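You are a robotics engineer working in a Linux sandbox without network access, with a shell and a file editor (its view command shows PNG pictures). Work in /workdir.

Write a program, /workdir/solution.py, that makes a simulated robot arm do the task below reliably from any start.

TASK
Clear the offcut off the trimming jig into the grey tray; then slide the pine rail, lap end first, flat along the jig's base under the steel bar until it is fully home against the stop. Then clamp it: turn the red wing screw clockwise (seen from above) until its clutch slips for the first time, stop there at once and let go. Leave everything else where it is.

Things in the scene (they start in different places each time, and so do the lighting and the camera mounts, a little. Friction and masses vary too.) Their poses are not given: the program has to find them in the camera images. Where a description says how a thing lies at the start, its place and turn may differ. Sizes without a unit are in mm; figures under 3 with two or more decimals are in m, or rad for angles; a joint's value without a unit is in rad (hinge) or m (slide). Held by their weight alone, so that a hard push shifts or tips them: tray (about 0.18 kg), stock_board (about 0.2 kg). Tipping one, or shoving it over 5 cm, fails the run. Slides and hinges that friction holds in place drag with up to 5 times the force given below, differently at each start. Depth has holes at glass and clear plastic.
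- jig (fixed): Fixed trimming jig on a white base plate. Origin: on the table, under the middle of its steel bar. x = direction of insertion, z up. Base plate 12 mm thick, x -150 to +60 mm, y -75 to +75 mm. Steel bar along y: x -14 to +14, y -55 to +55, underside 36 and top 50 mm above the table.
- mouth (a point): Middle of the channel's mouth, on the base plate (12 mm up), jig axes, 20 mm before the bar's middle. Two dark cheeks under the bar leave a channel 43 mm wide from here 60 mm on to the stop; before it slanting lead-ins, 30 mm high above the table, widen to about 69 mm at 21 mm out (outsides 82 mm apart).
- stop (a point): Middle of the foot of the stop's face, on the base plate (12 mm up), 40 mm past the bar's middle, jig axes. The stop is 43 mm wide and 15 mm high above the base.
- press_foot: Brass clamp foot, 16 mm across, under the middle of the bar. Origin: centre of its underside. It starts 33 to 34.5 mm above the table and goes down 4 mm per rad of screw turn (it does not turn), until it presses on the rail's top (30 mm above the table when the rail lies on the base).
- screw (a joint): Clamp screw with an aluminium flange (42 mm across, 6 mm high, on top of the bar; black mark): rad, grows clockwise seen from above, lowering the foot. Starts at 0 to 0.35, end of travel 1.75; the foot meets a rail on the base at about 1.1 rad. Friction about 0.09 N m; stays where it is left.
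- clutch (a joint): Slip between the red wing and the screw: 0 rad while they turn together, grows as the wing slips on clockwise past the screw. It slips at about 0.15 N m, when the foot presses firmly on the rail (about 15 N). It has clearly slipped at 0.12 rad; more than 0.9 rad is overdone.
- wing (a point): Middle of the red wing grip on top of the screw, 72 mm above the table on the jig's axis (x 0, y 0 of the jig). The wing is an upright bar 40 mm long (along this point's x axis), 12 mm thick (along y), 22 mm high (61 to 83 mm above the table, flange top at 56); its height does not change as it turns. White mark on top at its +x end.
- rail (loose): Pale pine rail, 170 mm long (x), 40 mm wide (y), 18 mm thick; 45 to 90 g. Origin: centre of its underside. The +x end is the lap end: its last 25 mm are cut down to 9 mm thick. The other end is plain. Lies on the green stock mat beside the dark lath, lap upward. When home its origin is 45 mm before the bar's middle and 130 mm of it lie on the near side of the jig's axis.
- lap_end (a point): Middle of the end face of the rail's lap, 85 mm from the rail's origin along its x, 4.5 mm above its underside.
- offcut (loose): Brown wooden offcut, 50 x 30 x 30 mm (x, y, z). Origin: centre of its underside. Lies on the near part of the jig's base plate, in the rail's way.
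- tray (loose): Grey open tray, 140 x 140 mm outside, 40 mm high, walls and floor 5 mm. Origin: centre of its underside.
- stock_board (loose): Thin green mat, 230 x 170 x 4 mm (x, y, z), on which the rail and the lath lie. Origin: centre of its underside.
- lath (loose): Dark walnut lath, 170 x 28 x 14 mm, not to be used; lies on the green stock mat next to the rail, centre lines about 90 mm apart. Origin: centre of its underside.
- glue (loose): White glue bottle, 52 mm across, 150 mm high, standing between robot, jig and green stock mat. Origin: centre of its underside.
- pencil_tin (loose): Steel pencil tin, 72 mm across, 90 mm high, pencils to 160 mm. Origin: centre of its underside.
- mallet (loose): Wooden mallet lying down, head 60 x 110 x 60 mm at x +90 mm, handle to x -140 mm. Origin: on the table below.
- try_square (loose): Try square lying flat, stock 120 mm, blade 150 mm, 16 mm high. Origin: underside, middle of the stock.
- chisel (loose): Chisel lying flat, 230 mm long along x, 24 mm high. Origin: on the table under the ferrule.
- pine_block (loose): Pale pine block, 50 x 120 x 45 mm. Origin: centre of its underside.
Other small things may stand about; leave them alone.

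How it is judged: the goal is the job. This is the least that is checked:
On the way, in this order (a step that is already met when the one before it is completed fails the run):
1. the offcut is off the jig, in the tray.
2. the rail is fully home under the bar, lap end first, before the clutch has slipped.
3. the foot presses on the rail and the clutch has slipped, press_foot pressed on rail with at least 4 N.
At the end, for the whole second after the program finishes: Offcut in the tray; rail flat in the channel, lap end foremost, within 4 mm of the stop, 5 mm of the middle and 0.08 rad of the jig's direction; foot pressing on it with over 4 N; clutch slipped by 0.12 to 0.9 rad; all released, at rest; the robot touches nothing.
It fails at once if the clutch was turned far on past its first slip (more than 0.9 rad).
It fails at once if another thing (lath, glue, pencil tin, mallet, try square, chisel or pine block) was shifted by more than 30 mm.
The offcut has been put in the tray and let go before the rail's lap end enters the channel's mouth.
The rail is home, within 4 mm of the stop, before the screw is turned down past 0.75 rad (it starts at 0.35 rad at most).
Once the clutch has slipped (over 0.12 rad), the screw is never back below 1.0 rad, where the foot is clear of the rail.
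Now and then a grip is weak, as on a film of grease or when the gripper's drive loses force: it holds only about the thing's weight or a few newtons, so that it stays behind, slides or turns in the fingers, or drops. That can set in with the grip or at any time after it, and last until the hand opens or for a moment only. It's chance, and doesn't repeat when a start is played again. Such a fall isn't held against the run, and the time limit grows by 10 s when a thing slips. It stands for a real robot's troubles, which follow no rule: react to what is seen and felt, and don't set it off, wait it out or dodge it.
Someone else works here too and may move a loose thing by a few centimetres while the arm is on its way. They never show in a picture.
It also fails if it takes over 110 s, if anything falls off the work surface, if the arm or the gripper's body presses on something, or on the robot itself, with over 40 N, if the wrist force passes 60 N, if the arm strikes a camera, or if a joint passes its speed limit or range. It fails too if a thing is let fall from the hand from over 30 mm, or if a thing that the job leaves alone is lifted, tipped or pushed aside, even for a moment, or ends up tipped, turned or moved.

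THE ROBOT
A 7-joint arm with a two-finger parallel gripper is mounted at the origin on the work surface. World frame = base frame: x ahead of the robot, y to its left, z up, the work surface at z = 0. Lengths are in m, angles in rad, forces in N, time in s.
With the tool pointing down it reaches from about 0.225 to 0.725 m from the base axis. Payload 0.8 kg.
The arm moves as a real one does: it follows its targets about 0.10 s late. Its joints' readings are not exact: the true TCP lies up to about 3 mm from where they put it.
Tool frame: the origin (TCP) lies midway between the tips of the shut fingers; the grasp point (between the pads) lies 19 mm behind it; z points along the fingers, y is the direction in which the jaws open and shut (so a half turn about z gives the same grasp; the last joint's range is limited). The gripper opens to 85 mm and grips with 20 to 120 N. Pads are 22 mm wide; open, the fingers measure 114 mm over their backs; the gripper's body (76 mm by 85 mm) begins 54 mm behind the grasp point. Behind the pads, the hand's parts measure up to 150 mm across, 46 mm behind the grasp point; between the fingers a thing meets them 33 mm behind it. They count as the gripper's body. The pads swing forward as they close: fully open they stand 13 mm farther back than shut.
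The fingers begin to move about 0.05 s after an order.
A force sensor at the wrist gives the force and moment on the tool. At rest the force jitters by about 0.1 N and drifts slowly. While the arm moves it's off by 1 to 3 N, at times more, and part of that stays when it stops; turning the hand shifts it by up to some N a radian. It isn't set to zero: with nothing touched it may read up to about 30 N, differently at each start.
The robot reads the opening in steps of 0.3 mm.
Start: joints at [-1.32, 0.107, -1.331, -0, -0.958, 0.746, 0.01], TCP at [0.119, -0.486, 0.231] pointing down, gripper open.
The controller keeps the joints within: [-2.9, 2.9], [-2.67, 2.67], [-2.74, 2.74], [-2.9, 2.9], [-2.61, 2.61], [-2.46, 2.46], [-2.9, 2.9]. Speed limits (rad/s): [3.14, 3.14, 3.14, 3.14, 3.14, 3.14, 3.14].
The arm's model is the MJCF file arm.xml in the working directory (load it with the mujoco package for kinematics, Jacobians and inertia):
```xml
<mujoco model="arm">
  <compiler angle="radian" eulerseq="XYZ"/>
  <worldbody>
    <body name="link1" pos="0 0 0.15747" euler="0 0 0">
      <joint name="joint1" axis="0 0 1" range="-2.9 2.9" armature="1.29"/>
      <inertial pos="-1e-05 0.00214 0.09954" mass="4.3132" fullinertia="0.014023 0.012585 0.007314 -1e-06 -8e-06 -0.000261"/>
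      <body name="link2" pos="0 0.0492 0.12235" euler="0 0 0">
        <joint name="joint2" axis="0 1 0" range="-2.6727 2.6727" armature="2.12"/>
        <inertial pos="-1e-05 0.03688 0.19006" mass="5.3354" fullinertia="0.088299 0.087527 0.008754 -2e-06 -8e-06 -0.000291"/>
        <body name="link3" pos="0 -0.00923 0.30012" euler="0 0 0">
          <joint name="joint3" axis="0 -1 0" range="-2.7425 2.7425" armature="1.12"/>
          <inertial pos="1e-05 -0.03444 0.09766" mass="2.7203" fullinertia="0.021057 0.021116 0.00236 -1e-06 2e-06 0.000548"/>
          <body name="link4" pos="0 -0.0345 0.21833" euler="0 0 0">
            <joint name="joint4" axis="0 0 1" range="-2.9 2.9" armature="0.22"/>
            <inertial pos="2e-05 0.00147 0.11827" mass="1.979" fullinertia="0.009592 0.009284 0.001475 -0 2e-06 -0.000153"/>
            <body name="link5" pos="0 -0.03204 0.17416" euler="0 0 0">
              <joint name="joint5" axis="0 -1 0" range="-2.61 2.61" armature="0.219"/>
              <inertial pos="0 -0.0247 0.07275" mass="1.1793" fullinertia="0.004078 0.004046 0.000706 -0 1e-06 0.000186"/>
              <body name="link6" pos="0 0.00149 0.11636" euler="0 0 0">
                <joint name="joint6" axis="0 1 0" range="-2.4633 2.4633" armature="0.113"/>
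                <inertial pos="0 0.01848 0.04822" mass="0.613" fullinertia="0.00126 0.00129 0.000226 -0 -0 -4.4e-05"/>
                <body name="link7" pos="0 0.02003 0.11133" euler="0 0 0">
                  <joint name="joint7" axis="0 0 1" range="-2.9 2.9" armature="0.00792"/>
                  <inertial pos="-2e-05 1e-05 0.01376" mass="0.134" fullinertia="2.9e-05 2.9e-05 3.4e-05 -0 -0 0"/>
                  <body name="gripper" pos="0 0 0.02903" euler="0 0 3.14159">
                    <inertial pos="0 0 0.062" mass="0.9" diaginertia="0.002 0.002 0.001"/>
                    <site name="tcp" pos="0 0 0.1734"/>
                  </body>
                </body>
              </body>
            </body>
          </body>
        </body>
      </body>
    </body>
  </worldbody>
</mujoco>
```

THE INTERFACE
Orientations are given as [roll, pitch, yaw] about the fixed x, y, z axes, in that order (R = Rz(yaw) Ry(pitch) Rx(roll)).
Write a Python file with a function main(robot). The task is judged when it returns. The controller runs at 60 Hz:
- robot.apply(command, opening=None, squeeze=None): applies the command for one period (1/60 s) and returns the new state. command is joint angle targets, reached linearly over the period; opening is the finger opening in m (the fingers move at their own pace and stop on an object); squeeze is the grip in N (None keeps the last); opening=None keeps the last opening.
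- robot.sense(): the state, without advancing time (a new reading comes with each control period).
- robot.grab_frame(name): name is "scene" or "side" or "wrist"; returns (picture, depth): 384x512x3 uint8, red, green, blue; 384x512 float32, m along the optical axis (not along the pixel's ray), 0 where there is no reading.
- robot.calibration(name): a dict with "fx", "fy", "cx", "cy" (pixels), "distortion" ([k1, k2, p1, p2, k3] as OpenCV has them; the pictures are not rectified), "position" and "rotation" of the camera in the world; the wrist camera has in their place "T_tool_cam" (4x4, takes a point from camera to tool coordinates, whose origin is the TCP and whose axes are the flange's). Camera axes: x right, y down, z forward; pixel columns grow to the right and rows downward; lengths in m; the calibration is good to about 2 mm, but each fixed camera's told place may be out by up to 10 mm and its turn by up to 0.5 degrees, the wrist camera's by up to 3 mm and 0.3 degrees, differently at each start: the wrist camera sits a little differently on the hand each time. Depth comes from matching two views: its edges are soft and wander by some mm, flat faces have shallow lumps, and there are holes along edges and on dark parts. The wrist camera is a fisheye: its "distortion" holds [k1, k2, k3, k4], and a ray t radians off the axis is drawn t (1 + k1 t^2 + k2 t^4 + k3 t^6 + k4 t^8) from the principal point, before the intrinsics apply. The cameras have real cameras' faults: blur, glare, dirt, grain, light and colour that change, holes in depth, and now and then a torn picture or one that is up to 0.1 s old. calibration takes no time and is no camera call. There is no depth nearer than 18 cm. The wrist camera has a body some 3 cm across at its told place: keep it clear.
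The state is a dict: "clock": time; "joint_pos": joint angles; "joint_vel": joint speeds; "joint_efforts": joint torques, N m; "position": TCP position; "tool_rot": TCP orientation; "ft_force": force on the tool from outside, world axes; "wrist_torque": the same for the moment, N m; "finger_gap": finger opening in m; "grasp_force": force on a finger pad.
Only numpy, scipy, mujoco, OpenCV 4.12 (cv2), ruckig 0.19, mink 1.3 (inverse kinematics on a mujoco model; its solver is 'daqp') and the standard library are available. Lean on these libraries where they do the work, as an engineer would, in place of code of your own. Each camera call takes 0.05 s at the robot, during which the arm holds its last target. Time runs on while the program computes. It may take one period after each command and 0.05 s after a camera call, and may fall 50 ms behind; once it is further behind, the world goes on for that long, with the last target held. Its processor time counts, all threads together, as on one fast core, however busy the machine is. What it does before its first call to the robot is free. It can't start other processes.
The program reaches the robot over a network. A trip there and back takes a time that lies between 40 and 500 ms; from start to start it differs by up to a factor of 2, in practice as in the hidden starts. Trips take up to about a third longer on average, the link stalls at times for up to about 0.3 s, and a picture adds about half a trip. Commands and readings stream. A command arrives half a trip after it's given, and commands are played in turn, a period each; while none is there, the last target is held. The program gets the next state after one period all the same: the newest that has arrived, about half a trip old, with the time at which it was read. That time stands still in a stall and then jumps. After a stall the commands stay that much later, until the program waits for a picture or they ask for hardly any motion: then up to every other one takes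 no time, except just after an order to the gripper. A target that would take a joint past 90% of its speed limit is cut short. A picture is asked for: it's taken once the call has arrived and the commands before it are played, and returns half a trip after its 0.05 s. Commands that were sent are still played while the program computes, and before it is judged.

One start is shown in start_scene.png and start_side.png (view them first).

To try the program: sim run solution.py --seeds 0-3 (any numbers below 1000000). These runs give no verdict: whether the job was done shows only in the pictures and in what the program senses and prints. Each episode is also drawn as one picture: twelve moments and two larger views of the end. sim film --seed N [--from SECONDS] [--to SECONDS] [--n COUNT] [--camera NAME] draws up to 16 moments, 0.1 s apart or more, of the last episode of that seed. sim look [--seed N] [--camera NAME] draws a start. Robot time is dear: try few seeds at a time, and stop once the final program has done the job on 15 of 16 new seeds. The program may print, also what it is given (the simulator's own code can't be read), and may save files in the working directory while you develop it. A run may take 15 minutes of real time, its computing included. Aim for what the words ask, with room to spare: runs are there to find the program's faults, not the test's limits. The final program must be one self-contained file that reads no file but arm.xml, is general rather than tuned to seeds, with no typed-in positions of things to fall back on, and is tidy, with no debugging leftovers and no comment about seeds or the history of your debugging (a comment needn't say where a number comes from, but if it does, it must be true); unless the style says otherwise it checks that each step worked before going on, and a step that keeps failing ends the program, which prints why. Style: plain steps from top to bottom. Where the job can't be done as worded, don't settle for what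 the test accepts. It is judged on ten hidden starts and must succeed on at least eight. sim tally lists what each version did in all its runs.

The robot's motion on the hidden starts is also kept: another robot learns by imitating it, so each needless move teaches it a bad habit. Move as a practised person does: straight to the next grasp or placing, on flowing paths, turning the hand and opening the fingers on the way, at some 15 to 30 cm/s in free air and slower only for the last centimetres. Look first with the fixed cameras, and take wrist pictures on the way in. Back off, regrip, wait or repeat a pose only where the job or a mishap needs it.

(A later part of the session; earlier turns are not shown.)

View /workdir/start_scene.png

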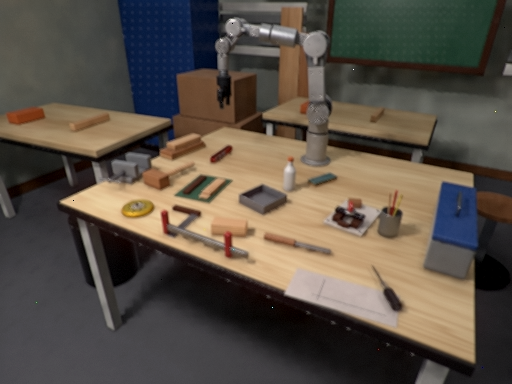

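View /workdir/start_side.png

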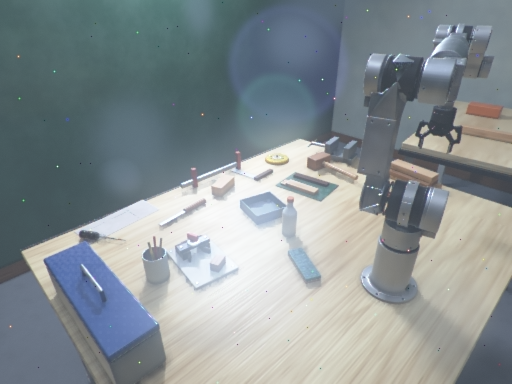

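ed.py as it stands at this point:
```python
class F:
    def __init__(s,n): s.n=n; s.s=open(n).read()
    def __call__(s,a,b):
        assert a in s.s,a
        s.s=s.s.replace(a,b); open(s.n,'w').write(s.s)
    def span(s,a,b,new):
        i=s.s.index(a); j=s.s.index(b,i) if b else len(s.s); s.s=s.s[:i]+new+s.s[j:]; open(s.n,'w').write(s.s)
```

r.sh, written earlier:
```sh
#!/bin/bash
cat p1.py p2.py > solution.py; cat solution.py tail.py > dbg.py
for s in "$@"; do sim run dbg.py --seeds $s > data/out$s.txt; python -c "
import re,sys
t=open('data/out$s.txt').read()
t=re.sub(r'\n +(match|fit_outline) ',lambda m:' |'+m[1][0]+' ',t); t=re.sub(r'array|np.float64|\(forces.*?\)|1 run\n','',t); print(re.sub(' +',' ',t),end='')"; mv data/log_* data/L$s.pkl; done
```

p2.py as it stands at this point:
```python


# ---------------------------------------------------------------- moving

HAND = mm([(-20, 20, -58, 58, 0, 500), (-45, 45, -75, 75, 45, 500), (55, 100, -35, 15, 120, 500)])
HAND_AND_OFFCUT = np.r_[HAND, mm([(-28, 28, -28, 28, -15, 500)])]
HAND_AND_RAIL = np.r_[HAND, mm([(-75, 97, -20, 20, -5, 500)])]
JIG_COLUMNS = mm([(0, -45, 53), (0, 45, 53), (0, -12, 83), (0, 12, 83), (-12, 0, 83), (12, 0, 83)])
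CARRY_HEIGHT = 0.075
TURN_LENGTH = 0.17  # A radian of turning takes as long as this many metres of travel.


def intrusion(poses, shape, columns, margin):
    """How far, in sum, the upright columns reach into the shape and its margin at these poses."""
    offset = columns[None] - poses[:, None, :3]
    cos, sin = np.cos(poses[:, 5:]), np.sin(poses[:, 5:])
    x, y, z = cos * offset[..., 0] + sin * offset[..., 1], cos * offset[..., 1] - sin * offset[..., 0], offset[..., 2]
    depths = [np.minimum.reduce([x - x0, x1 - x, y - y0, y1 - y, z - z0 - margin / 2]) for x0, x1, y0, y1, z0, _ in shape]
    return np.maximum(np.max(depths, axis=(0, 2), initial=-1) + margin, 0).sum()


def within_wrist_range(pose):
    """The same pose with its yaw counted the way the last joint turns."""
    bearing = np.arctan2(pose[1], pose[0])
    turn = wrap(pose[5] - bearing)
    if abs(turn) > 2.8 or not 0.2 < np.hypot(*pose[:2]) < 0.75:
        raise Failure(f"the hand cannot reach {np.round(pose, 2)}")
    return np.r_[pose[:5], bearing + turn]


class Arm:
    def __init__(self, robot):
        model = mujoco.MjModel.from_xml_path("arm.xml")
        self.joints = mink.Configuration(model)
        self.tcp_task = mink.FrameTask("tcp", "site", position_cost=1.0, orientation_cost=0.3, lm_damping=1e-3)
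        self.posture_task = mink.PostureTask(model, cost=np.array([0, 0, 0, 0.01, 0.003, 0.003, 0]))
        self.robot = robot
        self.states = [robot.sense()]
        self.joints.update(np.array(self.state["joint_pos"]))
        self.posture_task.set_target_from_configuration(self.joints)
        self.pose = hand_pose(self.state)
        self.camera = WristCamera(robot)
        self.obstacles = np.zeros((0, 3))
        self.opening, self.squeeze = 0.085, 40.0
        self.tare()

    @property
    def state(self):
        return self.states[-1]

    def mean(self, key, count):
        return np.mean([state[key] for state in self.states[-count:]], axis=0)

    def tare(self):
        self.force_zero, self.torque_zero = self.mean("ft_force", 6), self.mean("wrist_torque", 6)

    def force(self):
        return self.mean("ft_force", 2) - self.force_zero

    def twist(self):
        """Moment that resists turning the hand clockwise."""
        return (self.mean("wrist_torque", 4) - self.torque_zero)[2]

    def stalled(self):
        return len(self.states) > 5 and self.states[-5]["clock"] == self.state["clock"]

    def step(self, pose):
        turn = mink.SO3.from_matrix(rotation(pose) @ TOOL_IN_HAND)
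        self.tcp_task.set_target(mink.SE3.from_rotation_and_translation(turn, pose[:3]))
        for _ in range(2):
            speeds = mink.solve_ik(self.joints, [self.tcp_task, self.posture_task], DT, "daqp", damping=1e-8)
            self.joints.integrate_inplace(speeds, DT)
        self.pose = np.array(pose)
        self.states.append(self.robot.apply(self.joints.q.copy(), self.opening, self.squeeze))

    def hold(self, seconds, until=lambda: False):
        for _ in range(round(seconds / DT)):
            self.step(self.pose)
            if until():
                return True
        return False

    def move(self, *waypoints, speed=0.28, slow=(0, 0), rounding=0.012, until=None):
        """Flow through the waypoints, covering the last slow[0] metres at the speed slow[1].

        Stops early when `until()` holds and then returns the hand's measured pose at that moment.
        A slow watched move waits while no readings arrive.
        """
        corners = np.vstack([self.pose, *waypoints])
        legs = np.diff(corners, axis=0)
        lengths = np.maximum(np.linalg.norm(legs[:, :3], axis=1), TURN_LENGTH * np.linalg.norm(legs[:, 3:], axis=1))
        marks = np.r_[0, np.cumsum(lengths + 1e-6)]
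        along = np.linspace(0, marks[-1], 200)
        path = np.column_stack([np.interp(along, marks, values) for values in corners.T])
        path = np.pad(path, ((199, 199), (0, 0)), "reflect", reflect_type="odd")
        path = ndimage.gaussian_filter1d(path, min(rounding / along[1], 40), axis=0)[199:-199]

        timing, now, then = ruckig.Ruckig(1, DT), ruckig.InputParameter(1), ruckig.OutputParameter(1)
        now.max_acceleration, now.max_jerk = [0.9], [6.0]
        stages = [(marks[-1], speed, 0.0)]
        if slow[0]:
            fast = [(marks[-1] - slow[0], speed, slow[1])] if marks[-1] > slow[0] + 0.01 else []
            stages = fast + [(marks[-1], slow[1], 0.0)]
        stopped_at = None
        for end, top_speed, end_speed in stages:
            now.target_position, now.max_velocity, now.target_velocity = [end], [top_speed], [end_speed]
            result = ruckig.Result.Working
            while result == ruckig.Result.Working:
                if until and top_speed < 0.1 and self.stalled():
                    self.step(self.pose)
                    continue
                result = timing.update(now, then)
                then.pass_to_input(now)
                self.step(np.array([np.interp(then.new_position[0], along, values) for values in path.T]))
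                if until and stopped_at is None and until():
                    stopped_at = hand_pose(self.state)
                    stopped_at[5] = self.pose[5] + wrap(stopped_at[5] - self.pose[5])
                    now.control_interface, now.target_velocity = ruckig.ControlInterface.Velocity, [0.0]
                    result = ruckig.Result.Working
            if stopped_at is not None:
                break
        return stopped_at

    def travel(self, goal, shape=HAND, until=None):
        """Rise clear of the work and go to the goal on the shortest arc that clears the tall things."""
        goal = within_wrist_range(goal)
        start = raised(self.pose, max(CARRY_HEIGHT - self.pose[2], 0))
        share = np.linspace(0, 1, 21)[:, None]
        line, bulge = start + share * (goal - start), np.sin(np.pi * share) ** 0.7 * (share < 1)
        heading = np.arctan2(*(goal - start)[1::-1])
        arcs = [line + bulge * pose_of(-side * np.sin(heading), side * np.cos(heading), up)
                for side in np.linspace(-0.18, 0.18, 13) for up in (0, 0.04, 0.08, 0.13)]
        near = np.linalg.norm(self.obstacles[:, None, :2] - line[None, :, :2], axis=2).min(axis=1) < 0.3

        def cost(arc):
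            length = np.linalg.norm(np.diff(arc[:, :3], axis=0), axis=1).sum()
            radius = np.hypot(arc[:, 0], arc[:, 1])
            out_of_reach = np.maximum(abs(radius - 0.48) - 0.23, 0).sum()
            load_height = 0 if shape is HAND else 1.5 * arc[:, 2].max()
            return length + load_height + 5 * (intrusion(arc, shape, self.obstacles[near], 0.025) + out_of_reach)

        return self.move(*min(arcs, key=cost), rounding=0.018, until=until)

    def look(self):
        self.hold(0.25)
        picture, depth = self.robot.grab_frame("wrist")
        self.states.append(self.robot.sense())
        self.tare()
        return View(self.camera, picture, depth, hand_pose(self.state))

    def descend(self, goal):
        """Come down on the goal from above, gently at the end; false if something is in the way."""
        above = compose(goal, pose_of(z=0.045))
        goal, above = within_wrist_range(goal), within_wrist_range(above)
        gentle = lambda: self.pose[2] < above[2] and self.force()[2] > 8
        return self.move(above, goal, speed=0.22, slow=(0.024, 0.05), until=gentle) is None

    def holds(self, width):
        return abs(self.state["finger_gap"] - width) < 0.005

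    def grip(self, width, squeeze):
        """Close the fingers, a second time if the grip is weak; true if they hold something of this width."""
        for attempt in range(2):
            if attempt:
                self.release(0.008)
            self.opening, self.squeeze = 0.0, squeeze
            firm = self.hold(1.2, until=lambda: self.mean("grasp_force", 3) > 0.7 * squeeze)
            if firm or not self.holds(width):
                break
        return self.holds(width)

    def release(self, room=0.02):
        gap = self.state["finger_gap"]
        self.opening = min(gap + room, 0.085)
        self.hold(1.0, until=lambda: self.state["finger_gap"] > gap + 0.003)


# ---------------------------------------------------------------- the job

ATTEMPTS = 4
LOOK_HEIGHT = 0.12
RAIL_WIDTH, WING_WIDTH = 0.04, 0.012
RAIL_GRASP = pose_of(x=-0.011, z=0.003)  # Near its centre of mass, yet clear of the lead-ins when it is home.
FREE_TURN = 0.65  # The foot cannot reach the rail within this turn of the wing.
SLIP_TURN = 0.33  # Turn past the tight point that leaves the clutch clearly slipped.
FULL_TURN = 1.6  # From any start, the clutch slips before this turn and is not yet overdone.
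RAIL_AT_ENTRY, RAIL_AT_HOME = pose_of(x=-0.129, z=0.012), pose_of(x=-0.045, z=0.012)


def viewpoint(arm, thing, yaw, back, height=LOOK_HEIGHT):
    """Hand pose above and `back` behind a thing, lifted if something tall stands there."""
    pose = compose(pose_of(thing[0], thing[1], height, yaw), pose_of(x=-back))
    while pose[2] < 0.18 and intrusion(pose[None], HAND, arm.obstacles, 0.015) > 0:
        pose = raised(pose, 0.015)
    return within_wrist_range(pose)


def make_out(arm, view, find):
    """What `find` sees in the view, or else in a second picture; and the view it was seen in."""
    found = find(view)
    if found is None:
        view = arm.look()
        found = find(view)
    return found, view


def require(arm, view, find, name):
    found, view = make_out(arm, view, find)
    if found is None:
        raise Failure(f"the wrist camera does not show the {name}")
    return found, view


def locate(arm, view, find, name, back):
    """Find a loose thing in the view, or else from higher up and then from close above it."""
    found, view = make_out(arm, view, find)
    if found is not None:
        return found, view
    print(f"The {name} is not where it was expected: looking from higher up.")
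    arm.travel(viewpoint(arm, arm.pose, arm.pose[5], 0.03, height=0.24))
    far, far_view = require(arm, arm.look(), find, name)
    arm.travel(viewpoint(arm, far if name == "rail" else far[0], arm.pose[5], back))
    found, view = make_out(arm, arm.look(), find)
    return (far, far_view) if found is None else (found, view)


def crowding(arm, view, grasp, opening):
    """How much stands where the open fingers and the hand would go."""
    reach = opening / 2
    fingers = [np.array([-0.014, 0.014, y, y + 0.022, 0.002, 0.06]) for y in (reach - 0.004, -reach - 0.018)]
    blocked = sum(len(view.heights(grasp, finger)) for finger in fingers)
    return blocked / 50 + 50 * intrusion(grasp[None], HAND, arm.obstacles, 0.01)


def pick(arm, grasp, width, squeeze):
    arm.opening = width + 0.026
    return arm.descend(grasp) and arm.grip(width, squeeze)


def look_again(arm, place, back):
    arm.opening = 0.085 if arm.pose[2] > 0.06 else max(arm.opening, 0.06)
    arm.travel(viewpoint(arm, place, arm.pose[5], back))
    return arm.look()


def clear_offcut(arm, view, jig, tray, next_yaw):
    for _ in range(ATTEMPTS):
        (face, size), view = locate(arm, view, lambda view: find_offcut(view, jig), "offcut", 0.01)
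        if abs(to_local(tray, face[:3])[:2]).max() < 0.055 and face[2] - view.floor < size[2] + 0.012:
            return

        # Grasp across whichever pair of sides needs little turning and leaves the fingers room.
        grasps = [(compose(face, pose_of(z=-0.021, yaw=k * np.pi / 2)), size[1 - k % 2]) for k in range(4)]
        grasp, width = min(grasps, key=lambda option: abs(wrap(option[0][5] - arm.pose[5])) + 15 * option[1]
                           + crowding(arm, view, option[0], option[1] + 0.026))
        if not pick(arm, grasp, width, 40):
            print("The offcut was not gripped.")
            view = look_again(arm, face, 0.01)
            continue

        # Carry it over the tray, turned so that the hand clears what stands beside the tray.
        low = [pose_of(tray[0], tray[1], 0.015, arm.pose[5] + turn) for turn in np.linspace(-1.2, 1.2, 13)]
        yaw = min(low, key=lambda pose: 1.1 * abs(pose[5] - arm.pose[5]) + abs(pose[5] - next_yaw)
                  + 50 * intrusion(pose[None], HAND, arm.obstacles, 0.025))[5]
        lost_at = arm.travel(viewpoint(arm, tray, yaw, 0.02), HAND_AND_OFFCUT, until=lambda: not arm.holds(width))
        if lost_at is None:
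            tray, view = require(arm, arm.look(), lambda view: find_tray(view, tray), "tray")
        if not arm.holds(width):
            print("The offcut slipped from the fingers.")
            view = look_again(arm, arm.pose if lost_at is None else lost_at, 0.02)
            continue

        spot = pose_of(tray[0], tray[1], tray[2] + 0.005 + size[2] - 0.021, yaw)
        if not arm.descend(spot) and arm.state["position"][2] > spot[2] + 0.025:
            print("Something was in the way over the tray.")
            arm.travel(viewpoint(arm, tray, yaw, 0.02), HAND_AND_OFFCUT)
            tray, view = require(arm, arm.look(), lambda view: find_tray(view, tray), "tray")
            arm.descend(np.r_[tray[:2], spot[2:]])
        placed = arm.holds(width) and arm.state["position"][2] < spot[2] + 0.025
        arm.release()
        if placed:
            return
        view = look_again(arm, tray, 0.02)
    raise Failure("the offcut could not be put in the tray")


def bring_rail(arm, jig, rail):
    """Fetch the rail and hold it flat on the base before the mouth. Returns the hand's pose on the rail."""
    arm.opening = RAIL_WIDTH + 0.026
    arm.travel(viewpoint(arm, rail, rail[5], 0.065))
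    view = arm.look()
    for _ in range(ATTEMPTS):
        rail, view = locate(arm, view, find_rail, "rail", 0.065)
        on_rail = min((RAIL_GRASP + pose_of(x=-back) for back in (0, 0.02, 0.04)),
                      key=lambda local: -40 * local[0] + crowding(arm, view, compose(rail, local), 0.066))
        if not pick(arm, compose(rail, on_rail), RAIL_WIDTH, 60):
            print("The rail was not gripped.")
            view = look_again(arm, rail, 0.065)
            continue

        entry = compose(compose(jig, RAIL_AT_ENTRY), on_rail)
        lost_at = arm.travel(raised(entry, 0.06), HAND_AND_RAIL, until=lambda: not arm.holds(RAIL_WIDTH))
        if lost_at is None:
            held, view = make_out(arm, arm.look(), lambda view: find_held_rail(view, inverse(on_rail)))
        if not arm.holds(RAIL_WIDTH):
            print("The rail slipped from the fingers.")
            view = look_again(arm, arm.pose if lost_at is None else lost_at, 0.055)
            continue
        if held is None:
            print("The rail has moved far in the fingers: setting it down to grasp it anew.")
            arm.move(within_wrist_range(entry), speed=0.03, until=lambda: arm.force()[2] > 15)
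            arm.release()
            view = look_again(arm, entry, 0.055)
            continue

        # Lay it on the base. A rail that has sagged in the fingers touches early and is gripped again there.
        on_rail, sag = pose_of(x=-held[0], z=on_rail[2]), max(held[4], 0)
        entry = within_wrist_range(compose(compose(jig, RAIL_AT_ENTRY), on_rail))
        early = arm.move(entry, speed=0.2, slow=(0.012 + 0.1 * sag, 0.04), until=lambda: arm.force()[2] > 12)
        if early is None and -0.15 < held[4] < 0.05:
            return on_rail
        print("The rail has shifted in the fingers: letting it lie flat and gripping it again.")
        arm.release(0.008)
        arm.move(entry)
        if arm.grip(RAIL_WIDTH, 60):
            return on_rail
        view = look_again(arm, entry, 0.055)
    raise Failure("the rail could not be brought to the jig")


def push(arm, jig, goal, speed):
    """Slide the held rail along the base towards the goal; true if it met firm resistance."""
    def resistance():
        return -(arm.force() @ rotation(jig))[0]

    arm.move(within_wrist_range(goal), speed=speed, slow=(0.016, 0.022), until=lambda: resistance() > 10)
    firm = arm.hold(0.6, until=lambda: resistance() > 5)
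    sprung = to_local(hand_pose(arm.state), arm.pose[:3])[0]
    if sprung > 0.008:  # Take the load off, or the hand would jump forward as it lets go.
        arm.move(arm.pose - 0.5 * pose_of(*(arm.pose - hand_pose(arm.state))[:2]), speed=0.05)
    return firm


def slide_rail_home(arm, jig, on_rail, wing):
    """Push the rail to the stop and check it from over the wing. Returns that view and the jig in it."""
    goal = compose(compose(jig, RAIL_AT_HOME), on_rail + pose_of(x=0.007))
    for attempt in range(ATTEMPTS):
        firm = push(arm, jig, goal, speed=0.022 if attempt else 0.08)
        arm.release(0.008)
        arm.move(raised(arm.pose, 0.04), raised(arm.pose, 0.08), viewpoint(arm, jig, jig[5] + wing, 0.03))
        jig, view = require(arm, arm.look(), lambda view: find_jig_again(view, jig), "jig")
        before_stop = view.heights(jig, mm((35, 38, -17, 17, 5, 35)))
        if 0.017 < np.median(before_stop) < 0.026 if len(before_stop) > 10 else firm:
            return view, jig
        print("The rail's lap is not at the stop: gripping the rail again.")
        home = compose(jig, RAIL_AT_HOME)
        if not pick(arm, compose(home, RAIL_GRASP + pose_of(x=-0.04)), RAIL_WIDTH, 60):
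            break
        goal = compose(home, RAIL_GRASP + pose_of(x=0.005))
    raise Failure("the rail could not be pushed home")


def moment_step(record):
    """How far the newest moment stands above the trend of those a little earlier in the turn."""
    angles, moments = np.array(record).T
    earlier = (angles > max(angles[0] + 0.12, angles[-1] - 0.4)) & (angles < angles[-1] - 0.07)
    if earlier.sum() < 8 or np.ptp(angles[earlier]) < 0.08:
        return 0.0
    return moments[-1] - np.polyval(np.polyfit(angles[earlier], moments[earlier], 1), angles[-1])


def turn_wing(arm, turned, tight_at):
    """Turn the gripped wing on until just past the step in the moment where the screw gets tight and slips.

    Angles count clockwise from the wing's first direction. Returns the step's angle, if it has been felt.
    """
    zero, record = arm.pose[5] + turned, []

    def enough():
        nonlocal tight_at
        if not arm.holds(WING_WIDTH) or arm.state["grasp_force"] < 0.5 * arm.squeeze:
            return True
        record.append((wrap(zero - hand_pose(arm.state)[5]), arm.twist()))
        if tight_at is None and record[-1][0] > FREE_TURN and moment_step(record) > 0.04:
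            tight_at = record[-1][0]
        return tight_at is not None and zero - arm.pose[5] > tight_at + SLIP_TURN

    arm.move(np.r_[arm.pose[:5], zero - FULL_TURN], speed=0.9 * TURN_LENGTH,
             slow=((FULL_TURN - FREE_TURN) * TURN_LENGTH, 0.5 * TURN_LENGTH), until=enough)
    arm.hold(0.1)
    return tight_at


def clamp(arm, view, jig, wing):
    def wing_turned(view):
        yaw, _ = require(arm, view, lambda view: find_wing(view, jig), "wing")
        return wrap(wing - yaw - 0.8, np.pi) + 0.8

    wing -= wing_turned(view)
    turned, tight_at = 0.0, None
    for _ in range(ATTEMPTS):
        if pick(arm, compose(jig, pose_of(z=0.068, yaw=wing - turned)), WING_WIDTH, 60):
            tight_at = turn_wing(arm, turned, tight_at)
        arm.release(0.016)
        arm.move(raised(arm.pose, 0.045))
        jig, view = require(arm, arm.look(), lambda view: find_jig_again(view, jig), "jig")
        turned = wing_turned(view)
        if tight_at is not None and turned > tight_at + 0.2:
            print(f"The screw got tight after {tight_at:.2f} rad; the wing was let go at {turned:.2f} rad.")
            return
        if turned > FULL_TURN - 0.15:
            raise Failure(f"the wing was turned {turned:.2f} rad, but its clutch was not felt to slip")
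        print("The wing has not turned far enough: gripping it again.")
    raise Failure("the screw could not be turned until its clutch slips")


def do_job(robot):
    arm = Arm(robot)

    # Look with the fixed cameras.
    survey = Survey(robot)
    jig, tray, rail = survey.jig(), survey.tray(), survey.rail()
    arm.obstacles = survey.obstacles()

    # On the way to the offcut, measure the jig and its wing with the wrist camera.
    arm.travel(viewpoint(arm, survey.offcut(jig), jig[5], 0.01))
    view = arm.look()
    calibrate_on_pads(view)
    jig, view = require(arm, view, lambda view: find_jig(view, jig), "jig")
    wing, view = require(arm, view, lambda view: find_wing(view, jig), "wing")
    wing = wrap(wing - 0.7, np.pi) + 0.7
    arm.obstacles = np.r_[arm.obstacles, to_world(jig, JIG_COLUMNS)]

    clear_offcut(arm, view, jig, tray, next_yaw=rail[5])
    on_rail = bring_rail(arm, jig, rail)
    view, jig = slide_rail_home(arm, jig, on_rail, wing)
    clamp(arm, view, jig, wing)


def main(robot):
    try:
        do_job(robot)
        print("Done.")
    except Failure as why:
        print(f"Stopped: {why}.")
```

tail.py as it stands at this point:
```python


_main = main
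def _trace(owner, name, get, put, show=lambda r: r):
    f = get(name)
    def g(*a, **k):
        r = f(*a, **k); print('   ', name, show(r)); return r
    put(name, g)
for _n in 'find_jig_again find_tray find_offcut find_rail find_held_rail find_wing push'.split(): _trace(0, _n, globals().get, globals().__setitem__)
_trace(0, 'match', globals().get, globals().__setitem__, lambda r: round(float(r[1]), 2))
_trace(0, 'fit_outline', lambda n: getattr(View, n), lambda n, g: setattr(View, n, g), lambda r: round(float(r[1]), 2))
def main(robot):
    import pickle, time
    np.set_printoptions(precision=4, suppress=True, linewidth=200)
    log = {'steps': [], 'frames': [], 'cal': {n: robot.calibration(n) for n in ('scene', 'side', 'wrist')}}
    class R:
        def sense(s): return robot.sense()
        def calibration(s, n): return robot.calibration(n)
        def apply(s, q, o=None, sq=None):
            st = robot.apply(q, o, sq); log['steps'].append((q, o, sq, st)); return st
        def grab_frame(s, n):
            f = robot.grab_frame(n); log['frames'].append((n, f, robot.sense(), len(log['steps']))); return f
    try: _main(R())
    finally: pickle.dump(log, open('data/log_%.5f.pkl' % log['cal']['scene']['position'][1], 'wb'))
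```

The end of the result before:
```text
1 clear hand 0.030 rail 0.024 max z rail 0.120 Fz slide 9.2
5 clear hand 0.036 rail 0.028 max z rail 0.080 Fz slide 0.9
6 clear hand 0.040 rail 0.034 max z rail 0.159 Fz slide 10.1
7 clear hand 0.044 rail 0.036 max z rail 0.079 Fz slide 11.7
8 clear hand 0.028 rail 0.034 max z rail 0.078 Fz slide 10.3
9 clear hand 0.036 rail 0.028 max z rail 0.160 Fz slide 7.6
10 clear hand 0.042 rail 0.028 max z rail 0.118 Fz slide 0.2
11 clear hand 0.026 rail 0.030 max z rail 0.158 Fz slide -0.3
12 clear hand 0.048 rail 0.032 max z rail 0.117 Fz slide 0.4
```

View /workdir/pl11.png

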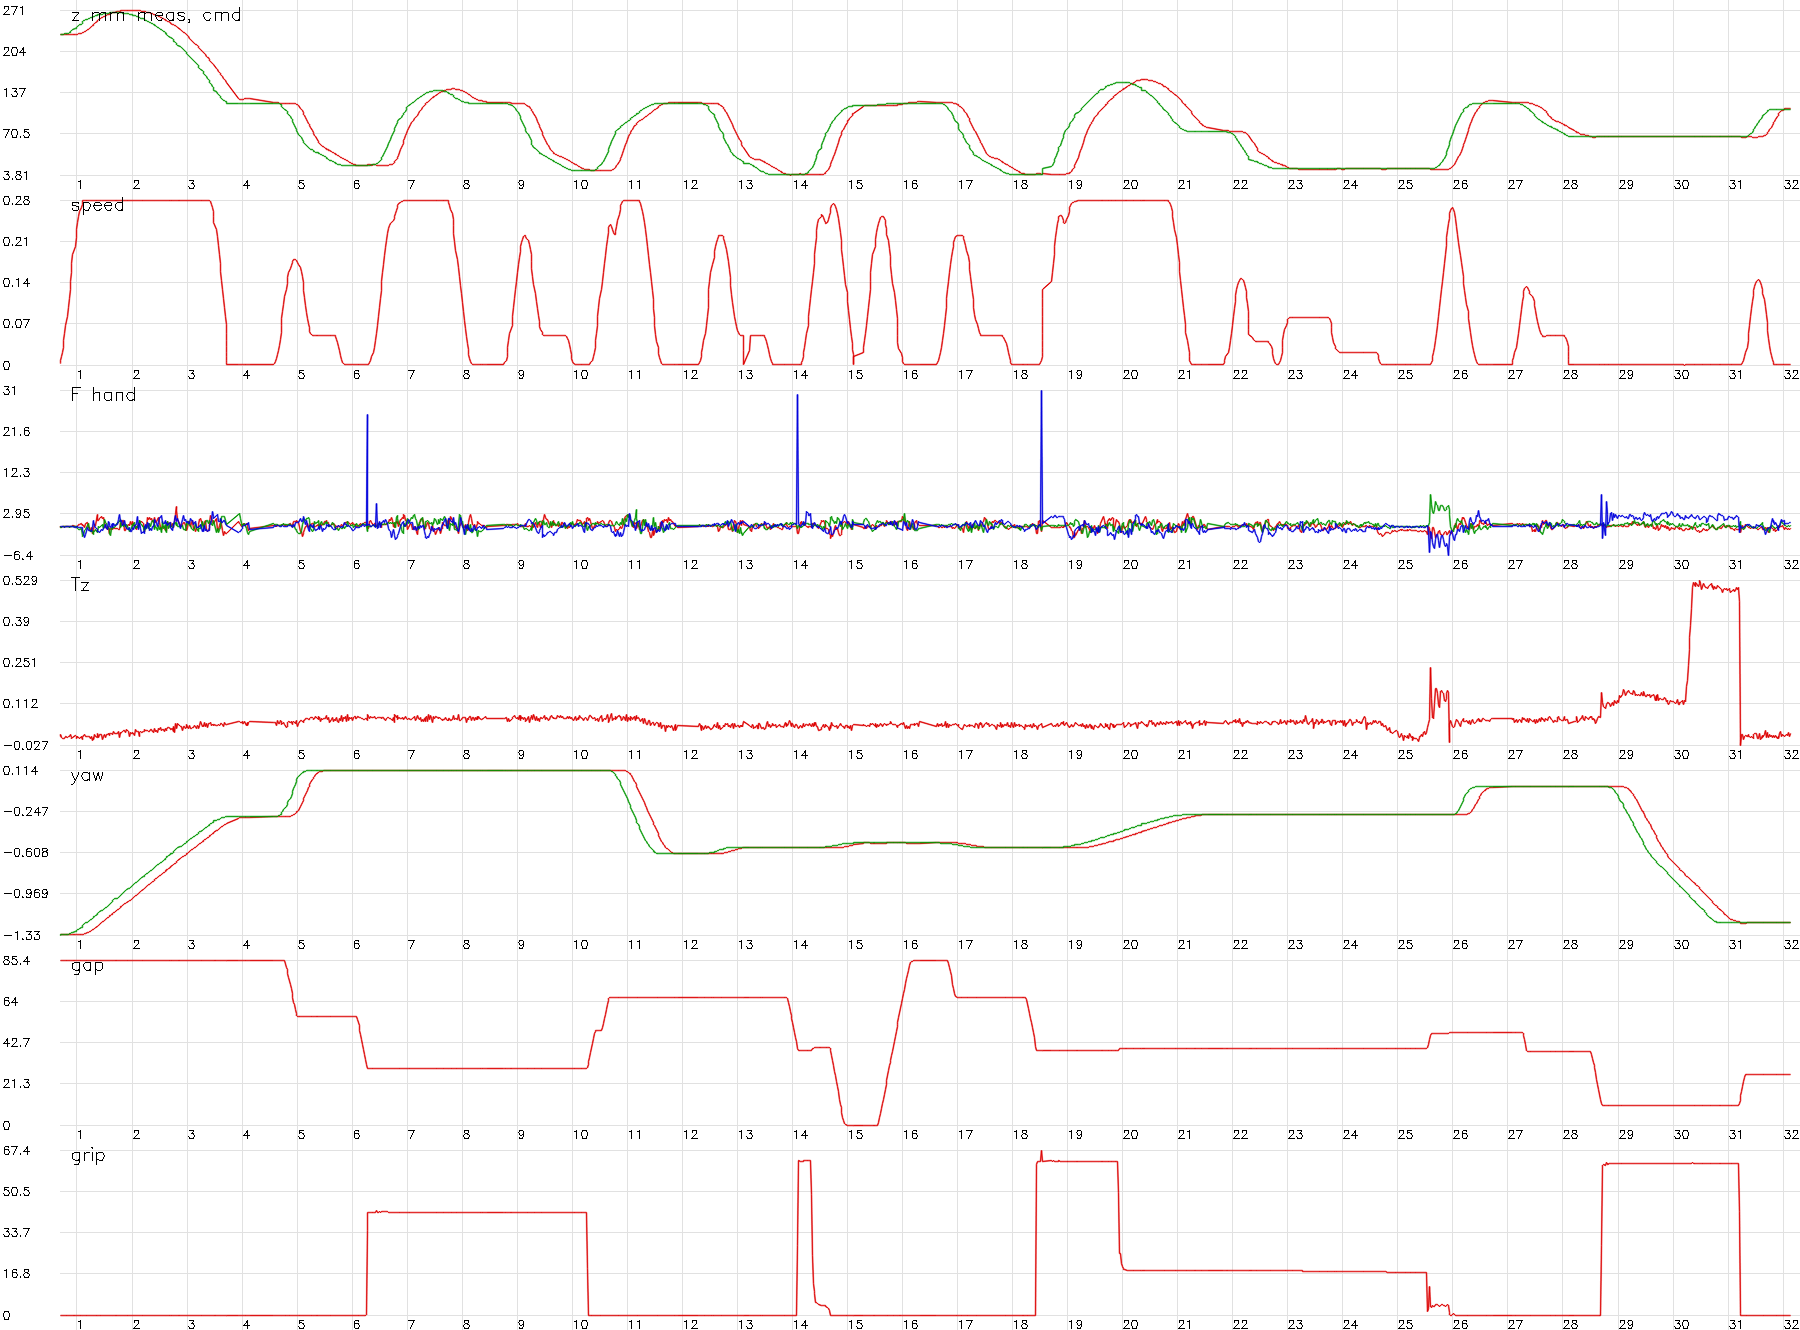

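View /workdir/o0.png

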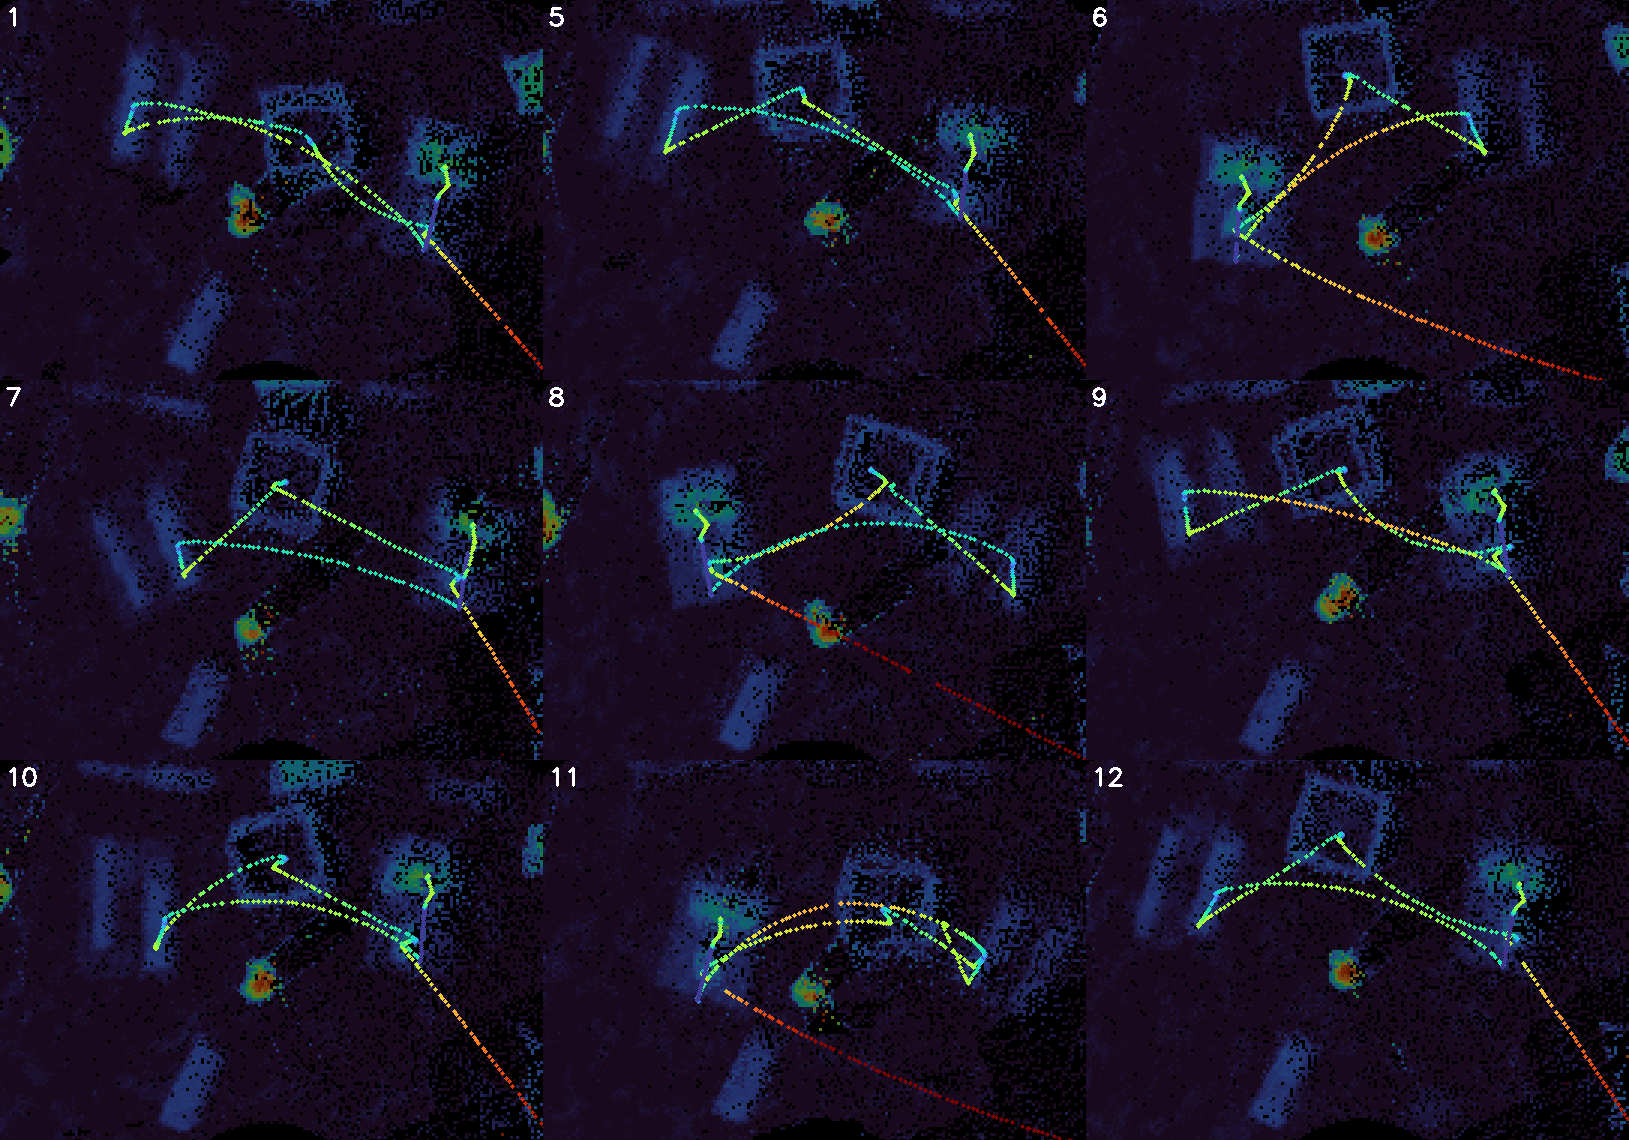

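```bash
cd /workdir; python - <<'E'
from ed import F
q=F('p2.py')
q("rounding=0.012, until=None):","rounding=0.012, until=None, bear=0):")
q("        A slow watched move waits while no readings arrive.\n","        A slow watched move waits while no readings arrive. With `bear`, the hand's height gives way\n        by a few millimetres so that it bears down with that force.\n")
q("        stopped_at = None\n","        stopped_at, lift = None, 0.0\n")
q("                self.step(np.array([np.interp(then.new_position[0], along, values) for values in path.T]))",
"""                if bear:
                    lift = np.clip(lift + 0.0005 * (self.force()[2] - bear) * DT, -0.003, 0.003)
                self.step(raised([np.interp(then.new_position[0], along, values) for values in path.T], lift))""")
q("until=lambda: resistance() > 10)","until=lambda: resistance() > 10, bear=3.5)")
q.span("        share = np.linspace(0, 1, 21)","    def look(self)",'''        share = np.linspace(0, 1, 25)[:, None]
        line, heading = start + share * (goal - start), np.arctan2(*(goal - start)[1::-1])
        arcs = [line + np.sin(np.pi * share ** skew) * pose_of(-side * np.sin(heading), side * np.cos(heading))
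                + (1 - abs(2 * share - 1) ** 3) * pose_of(z=up)
                for side in np.linspace(-0.18, 0.18, 13) for skew in (1, 0.75, 1.4) for up in (0, 0.03, 0.06, 0.12)]
        near = np.linalg.norm(self.obstacles[:, None, :2] - line[None, :, :2], axis=2).min(axis=1) < 0.3

        def effort(arc):
            load_height = 0 if shape is HAND else arc[:, 2].max()
            return np.linalg.norm(np.diff(arc[:, :3], axis=0), axis=1).sum() + 2 * load_height

        best, least = None, np.inf
        for arc in sorted(arcs, key=effort):
            if effort(arc) >= least:
                break
            out_of_reach = np.maximum(abs(np.hypot(arc[:, 0], arc[:, 1]) - 0.48) - 0.23, 0).sum()
            cost = effort(arc) + 5 * (intrusion(arc, shape, self.obstacles[near], 0.025) + out_of_reach)
            if cost < least:
                best, least = arc, cost
        return self.move(*best, rounding=0.018, until=until)

''')
q("RAIL_GRASP = pose_of(x=-0.011","RAIL_GRASP = pose_of(x=-0.013")
q("(-75, 97, -20, 20, -5, 500)","(-72, 98, -20, 20, -5, 500)")
q("        arm.release(0.008)\n        arm.move(raised(arm.pose, 0.04)","        arm.release(0.006)\n        arm.move(raised(arm.pose, 0.04)")
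q("        if early is None and -0.15 < held[4] < 0.05:","        if early is None and -0.15 < held[4] < 0.05 and arm.holds_firmly(RAIL_WIDTH):")
q("The rail has shifted in the fingers: letting","The rail has shifted or the grip is weak: letting")
q("        if not arm.holds(WING_WIDTH) or arm.state[\"grasp_force\"] < 0.5 * arm.squeeze:","        if not arm.holds_firmly(WING_WIDTH):")
q("    def grip(self","    def holds_firmly(self, width):\n        return self.holds(width) and self.state[\"grasp_force\"] > 0.5 * self.squeeze\n\n    def grip(self")
q("    arm.opening = 0.085 if arm.pose[2] > 0.06 else max(arm.opening, 0.06)\n","    arm.opening = max(arm.opening, 0.056)\n")
q.span("    for _ in range(ATTEMPTS):\n        (face, size)","        # Grasp across",'''    for attempt in range(ATTEMPTS):
        if attempt and lies_in_tray(view, tray):
            return
        (face, size), view = locate(arm, view, lambda view: find_offcut(view, jig), "offcut", 0.01)

''')
q("def clear_offcut",'''def lies_in_tray(view, rough):
    tray = find_tray(view, rough)
    if tray is None:
        return False
    contents = view.heights(tray, mm((-58, 58, -58, 58, 20, 90)))
    return len(contents) > 300 and np.percentile(contents, 90) < 0.058


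def clear_offcut''')
q("        gentle = lambda: self.pose[2] < above[2] and self.force()[2] > 8\n        return self.move(above, goal, speed=0.22, slow=(0.024, 0.05), until=gentle) is None",
"        return self.move(above, goal, speed=0.22, slow=(0.024, 0.05),\n                         until=lambda: self.pose[2] < above[2] and self.force()[2] > 8) is None")
t=F('tail.py')
t("            st = robot.apply(q, o, sq);","""            if inj and not log.get('done'):
                last = log['steps'][-1][3] if log['steps'] else None
                if last and last['grasp_force'] > 5 and last['position'][2] > .06 and (abs(last['finger_gap'] - .039) < .003) == (inj[0] == 'rail') or log.get('n', 0) >= inj[1]:
                    log['n'] = log.get('n', 0) + 1
                if log.get('n', 0) >= inj[1]: o = .06
                if log.get('n', 0) == inj[1]: print('INJECT', last['clock'], last['position'])
                if log.get('n', 0) > inj[1] + 8: log['done'] = True
            st = robot.apply(q, o, sq);""")
t("    class R:","    import os\n    inj = eval(open('inj.txt').read()) if os.path.exists('inj.txt') else None\n    class R:")
E
cat > inj.sh <<'E'
echo "('$2',$3)" > inj.txt; ./r.sh $1 | grep -v 'find_wing\|find_jig'; rm inj.txt
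E
bash inj.sh 14 rail 30; bash inj.sh 15 rail 50; bash inj.sh 16 rail 75; bash inj.sh 17 off 10;  bash inj.sh 18 off 35
```

```text
seed 14: ran (31.55 s, 0.59 s of it while the program computed)
 peaks : {'wrist_N': 18.14, 'joint_speed': 0.39}
 printed: |m 0.87 |m 0.85 |m 0.59 |m 0.68 |m 0.69 |m 0.72 |f 1.0 |m 0.95 |f 0.96
 find_offcut (([ 0.4293, -0.1621, 0.04 , 0. , 0. , 2.6779]), ([0.05, 0.03, 0.03])) |m 0.78
 find_tray [ 0.575 0.075 -0.0022 0. 0. 0.11 ] |f 1.0
 find_rail [0.52 0.2785 0.0009 0. 0. 0.5339]
 INJECT 13.95 [0.5132 0.1656 0.1288]
 The rail slipped from the fingers. |f 0.91
 find_rail [ 0.5507 0.0926 0.0345 -0.1272 0.146 0.4076] |f 0.8
 find_held_rail [ 0.013 -0.0003 -0.003 -0. 0.0255 0.0028]
 push True |f 0.86
 The screw got tight after 0.79 rad; the wing was let go at 1.09 rad.
 Done.
seed 14 drawn, picture: /workdir/pics/film_34_14.png
seed 15: ran (34.6 s, 0.41 s of it while the program computed)
 peaks : {'wrist_N': 9.68, 'joint_speed': 0.34}
 printed: |m 0.87 |m 0.82 |m 0.57 |m 0.6 |m 0.59 |m 0.64 |f 1.0 |m 0.94 |f 0.88
 find_offcut (([0.4767, 0.3056, 0.0417, 0. , 0. , 2.6779]), ([0.05, 0.03, 0.03])) |m 0.77
 find_tray [ 0.645 0. -0.0015 0. 0. 0.11 ] |f 1.0
 find_rail [ 0.5948 -0.2356 0.0022 0. 0. -0.0947]
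 INJECT 16.625 [ 0.5623 -0.0294 0.1385]
 The rail slipped from the fingers. |f 0.47
 find_rail [ 0.5337 0.1063 -0.0002 0. 0. 0.1244] |f 0.96
 find_held_rail [ 0.0136 0.0001 -0.003 -0. -0.0021 -0.0067]
 push True |f 0.84
 The screw got tight after 0.79 rad; the wing was let go at 1.08 rad.
 Done.
seed 15 drawn, picture: /workdir/pics/film_35_15.png
seed 16: ran (32.12 s, 0.57 s of it while the program computed)
 peaks : {'wrist_N': 8.83, 'joint_speed': 0.46}; upsets: ['tray was moved 20 mm at 6.4 s']
 printed: |m 0.84 |m 0.81 |m 0.41 |m 0.47 |m 0.67 |m 0.63 |f 1.0 |m 0.95 |f 0.92
 find_offcut (([ 0.3974, -0.2946, 0.0401, 0. , 0. , 1.8693]), ([0.05, 0.03, 0.03])) |m 0.74
 find_tray [ 0.715 -0.045 -0.0028 0. 0. -0.15 ] |f 1.0
 find_rail [ 0.5016 0.1303 -0.0002 0. 0. 0.3317]
 INJECT 15.8333 [ 0.4299 -0.1865 0.0767]
 The rail slipped from the fingers. |f 0.85
 find_rail [ 0.3801 -0.29 0.0101 0. 0. -0.0651] |f 1.0
 find_held_rail [ 0.0129 -0.0004 -0.003 -0. -0.0117 0.0036]
 push True |f 0.81
 The screw got tight after 0.80 rad; the wing was let go at 1.17 rad.
 Done.
seed 16 drawn, picture: /workdir/pics/film_36_16.png
seed 17: ran (34.3 s, 0.59 s of it while the program computed)
 peaks : {'wrist_N': 10.83, 'joint_speed': 0.49}
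 printed: |m 0.85 |m 0.82 |m 0.49 |m 0.53 |m 0.64 |m 0.62 |f 1.0 |m 0.95 |f 0.97
 find_offcut (([0.4392, 0.0978, 0.0395, 0. , 0. , 0.8288]), ([0.05, 0.03, 0.03]))
 INJECT 7.3167 [0.4605 0.0751 0.0822]
 The offcut slipped from the fingers. |m 0.73
 find_tray [ 0.71 -0.08 -0.0026 0. 0. 0.24 ]
 find_offcut (([ 0.5458, -0.0142, 0.0277, 0. , 0. , 0.9273]), ([0.05, 0.03, 0.03])) |m 0.75
 find_tray [ 0.7 -0.075 -0.0031 0. 0. 0.24 ] |f 1.0
 find_rail [ 0.5143 -0.3178 0.0003 0. 0. -0.2047] |f 0.93
 find_held_rail [ 0.0135 0.0002 -0.003 -0. -0.0538 -0.003 ]
 push True |f 0.79
 The screw got tight after 0.93 rad; the wing was let go at 1.25 rad.
 Done.
seed 17 drawn, picture: /workdir/pics/film_37_17.png
seed 18: ran (32.31 s, 0.63 s of it while the program computed)
 peaks : {'wrist_N': 14.96, 'joint_speed': 0.51}; upsets: ['tray was moved 35 mm at 6.3 s']
 printed: |m 0.89 |m 0.84 |m 0.67 |m 0.66 |m 0.71 |m 0.69 |f 1.0 |m 0.95 |f 1.0
 find_offcut (([ 0.5068, -0.219 , 0.0399, 0. , 0. , 2.4469]), ([0.05, 0.03, 0.03]))
 The offcut slipped from the fingers. |m 0.75
 find_tray [ 0.665 0.035 -0.0027 0. 0. 0.24 ]
 find_offcut (([ 0.5085, -0.2176, 0.0397, 0. , 0. , 2.4981]), ([0.05, 0.03, 0.03]))
 INJECT 10.9167 [ 0.5692 -0.0853 0.1008]
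 The offcut slipped from the fingers. |m 0.63
 find_tray [ 0.665 0.035 -0.0026 0. 0. 0.24 ] |f 1.0
 find_rail [0.5763 0.3162 0.0016 0. 0. 0.1206] |f 0.99
 find_held_rail [ 0.0097 0.0001 -0.003 -0. -0.0349 -0.0056]
 push True |f 0.85
 The screw got tight after 1.13 rad; the wing was let go at 1.53 rad.
 Done.
seed 18 drawn, picture: /workdir/pics/film_38_18.png
```

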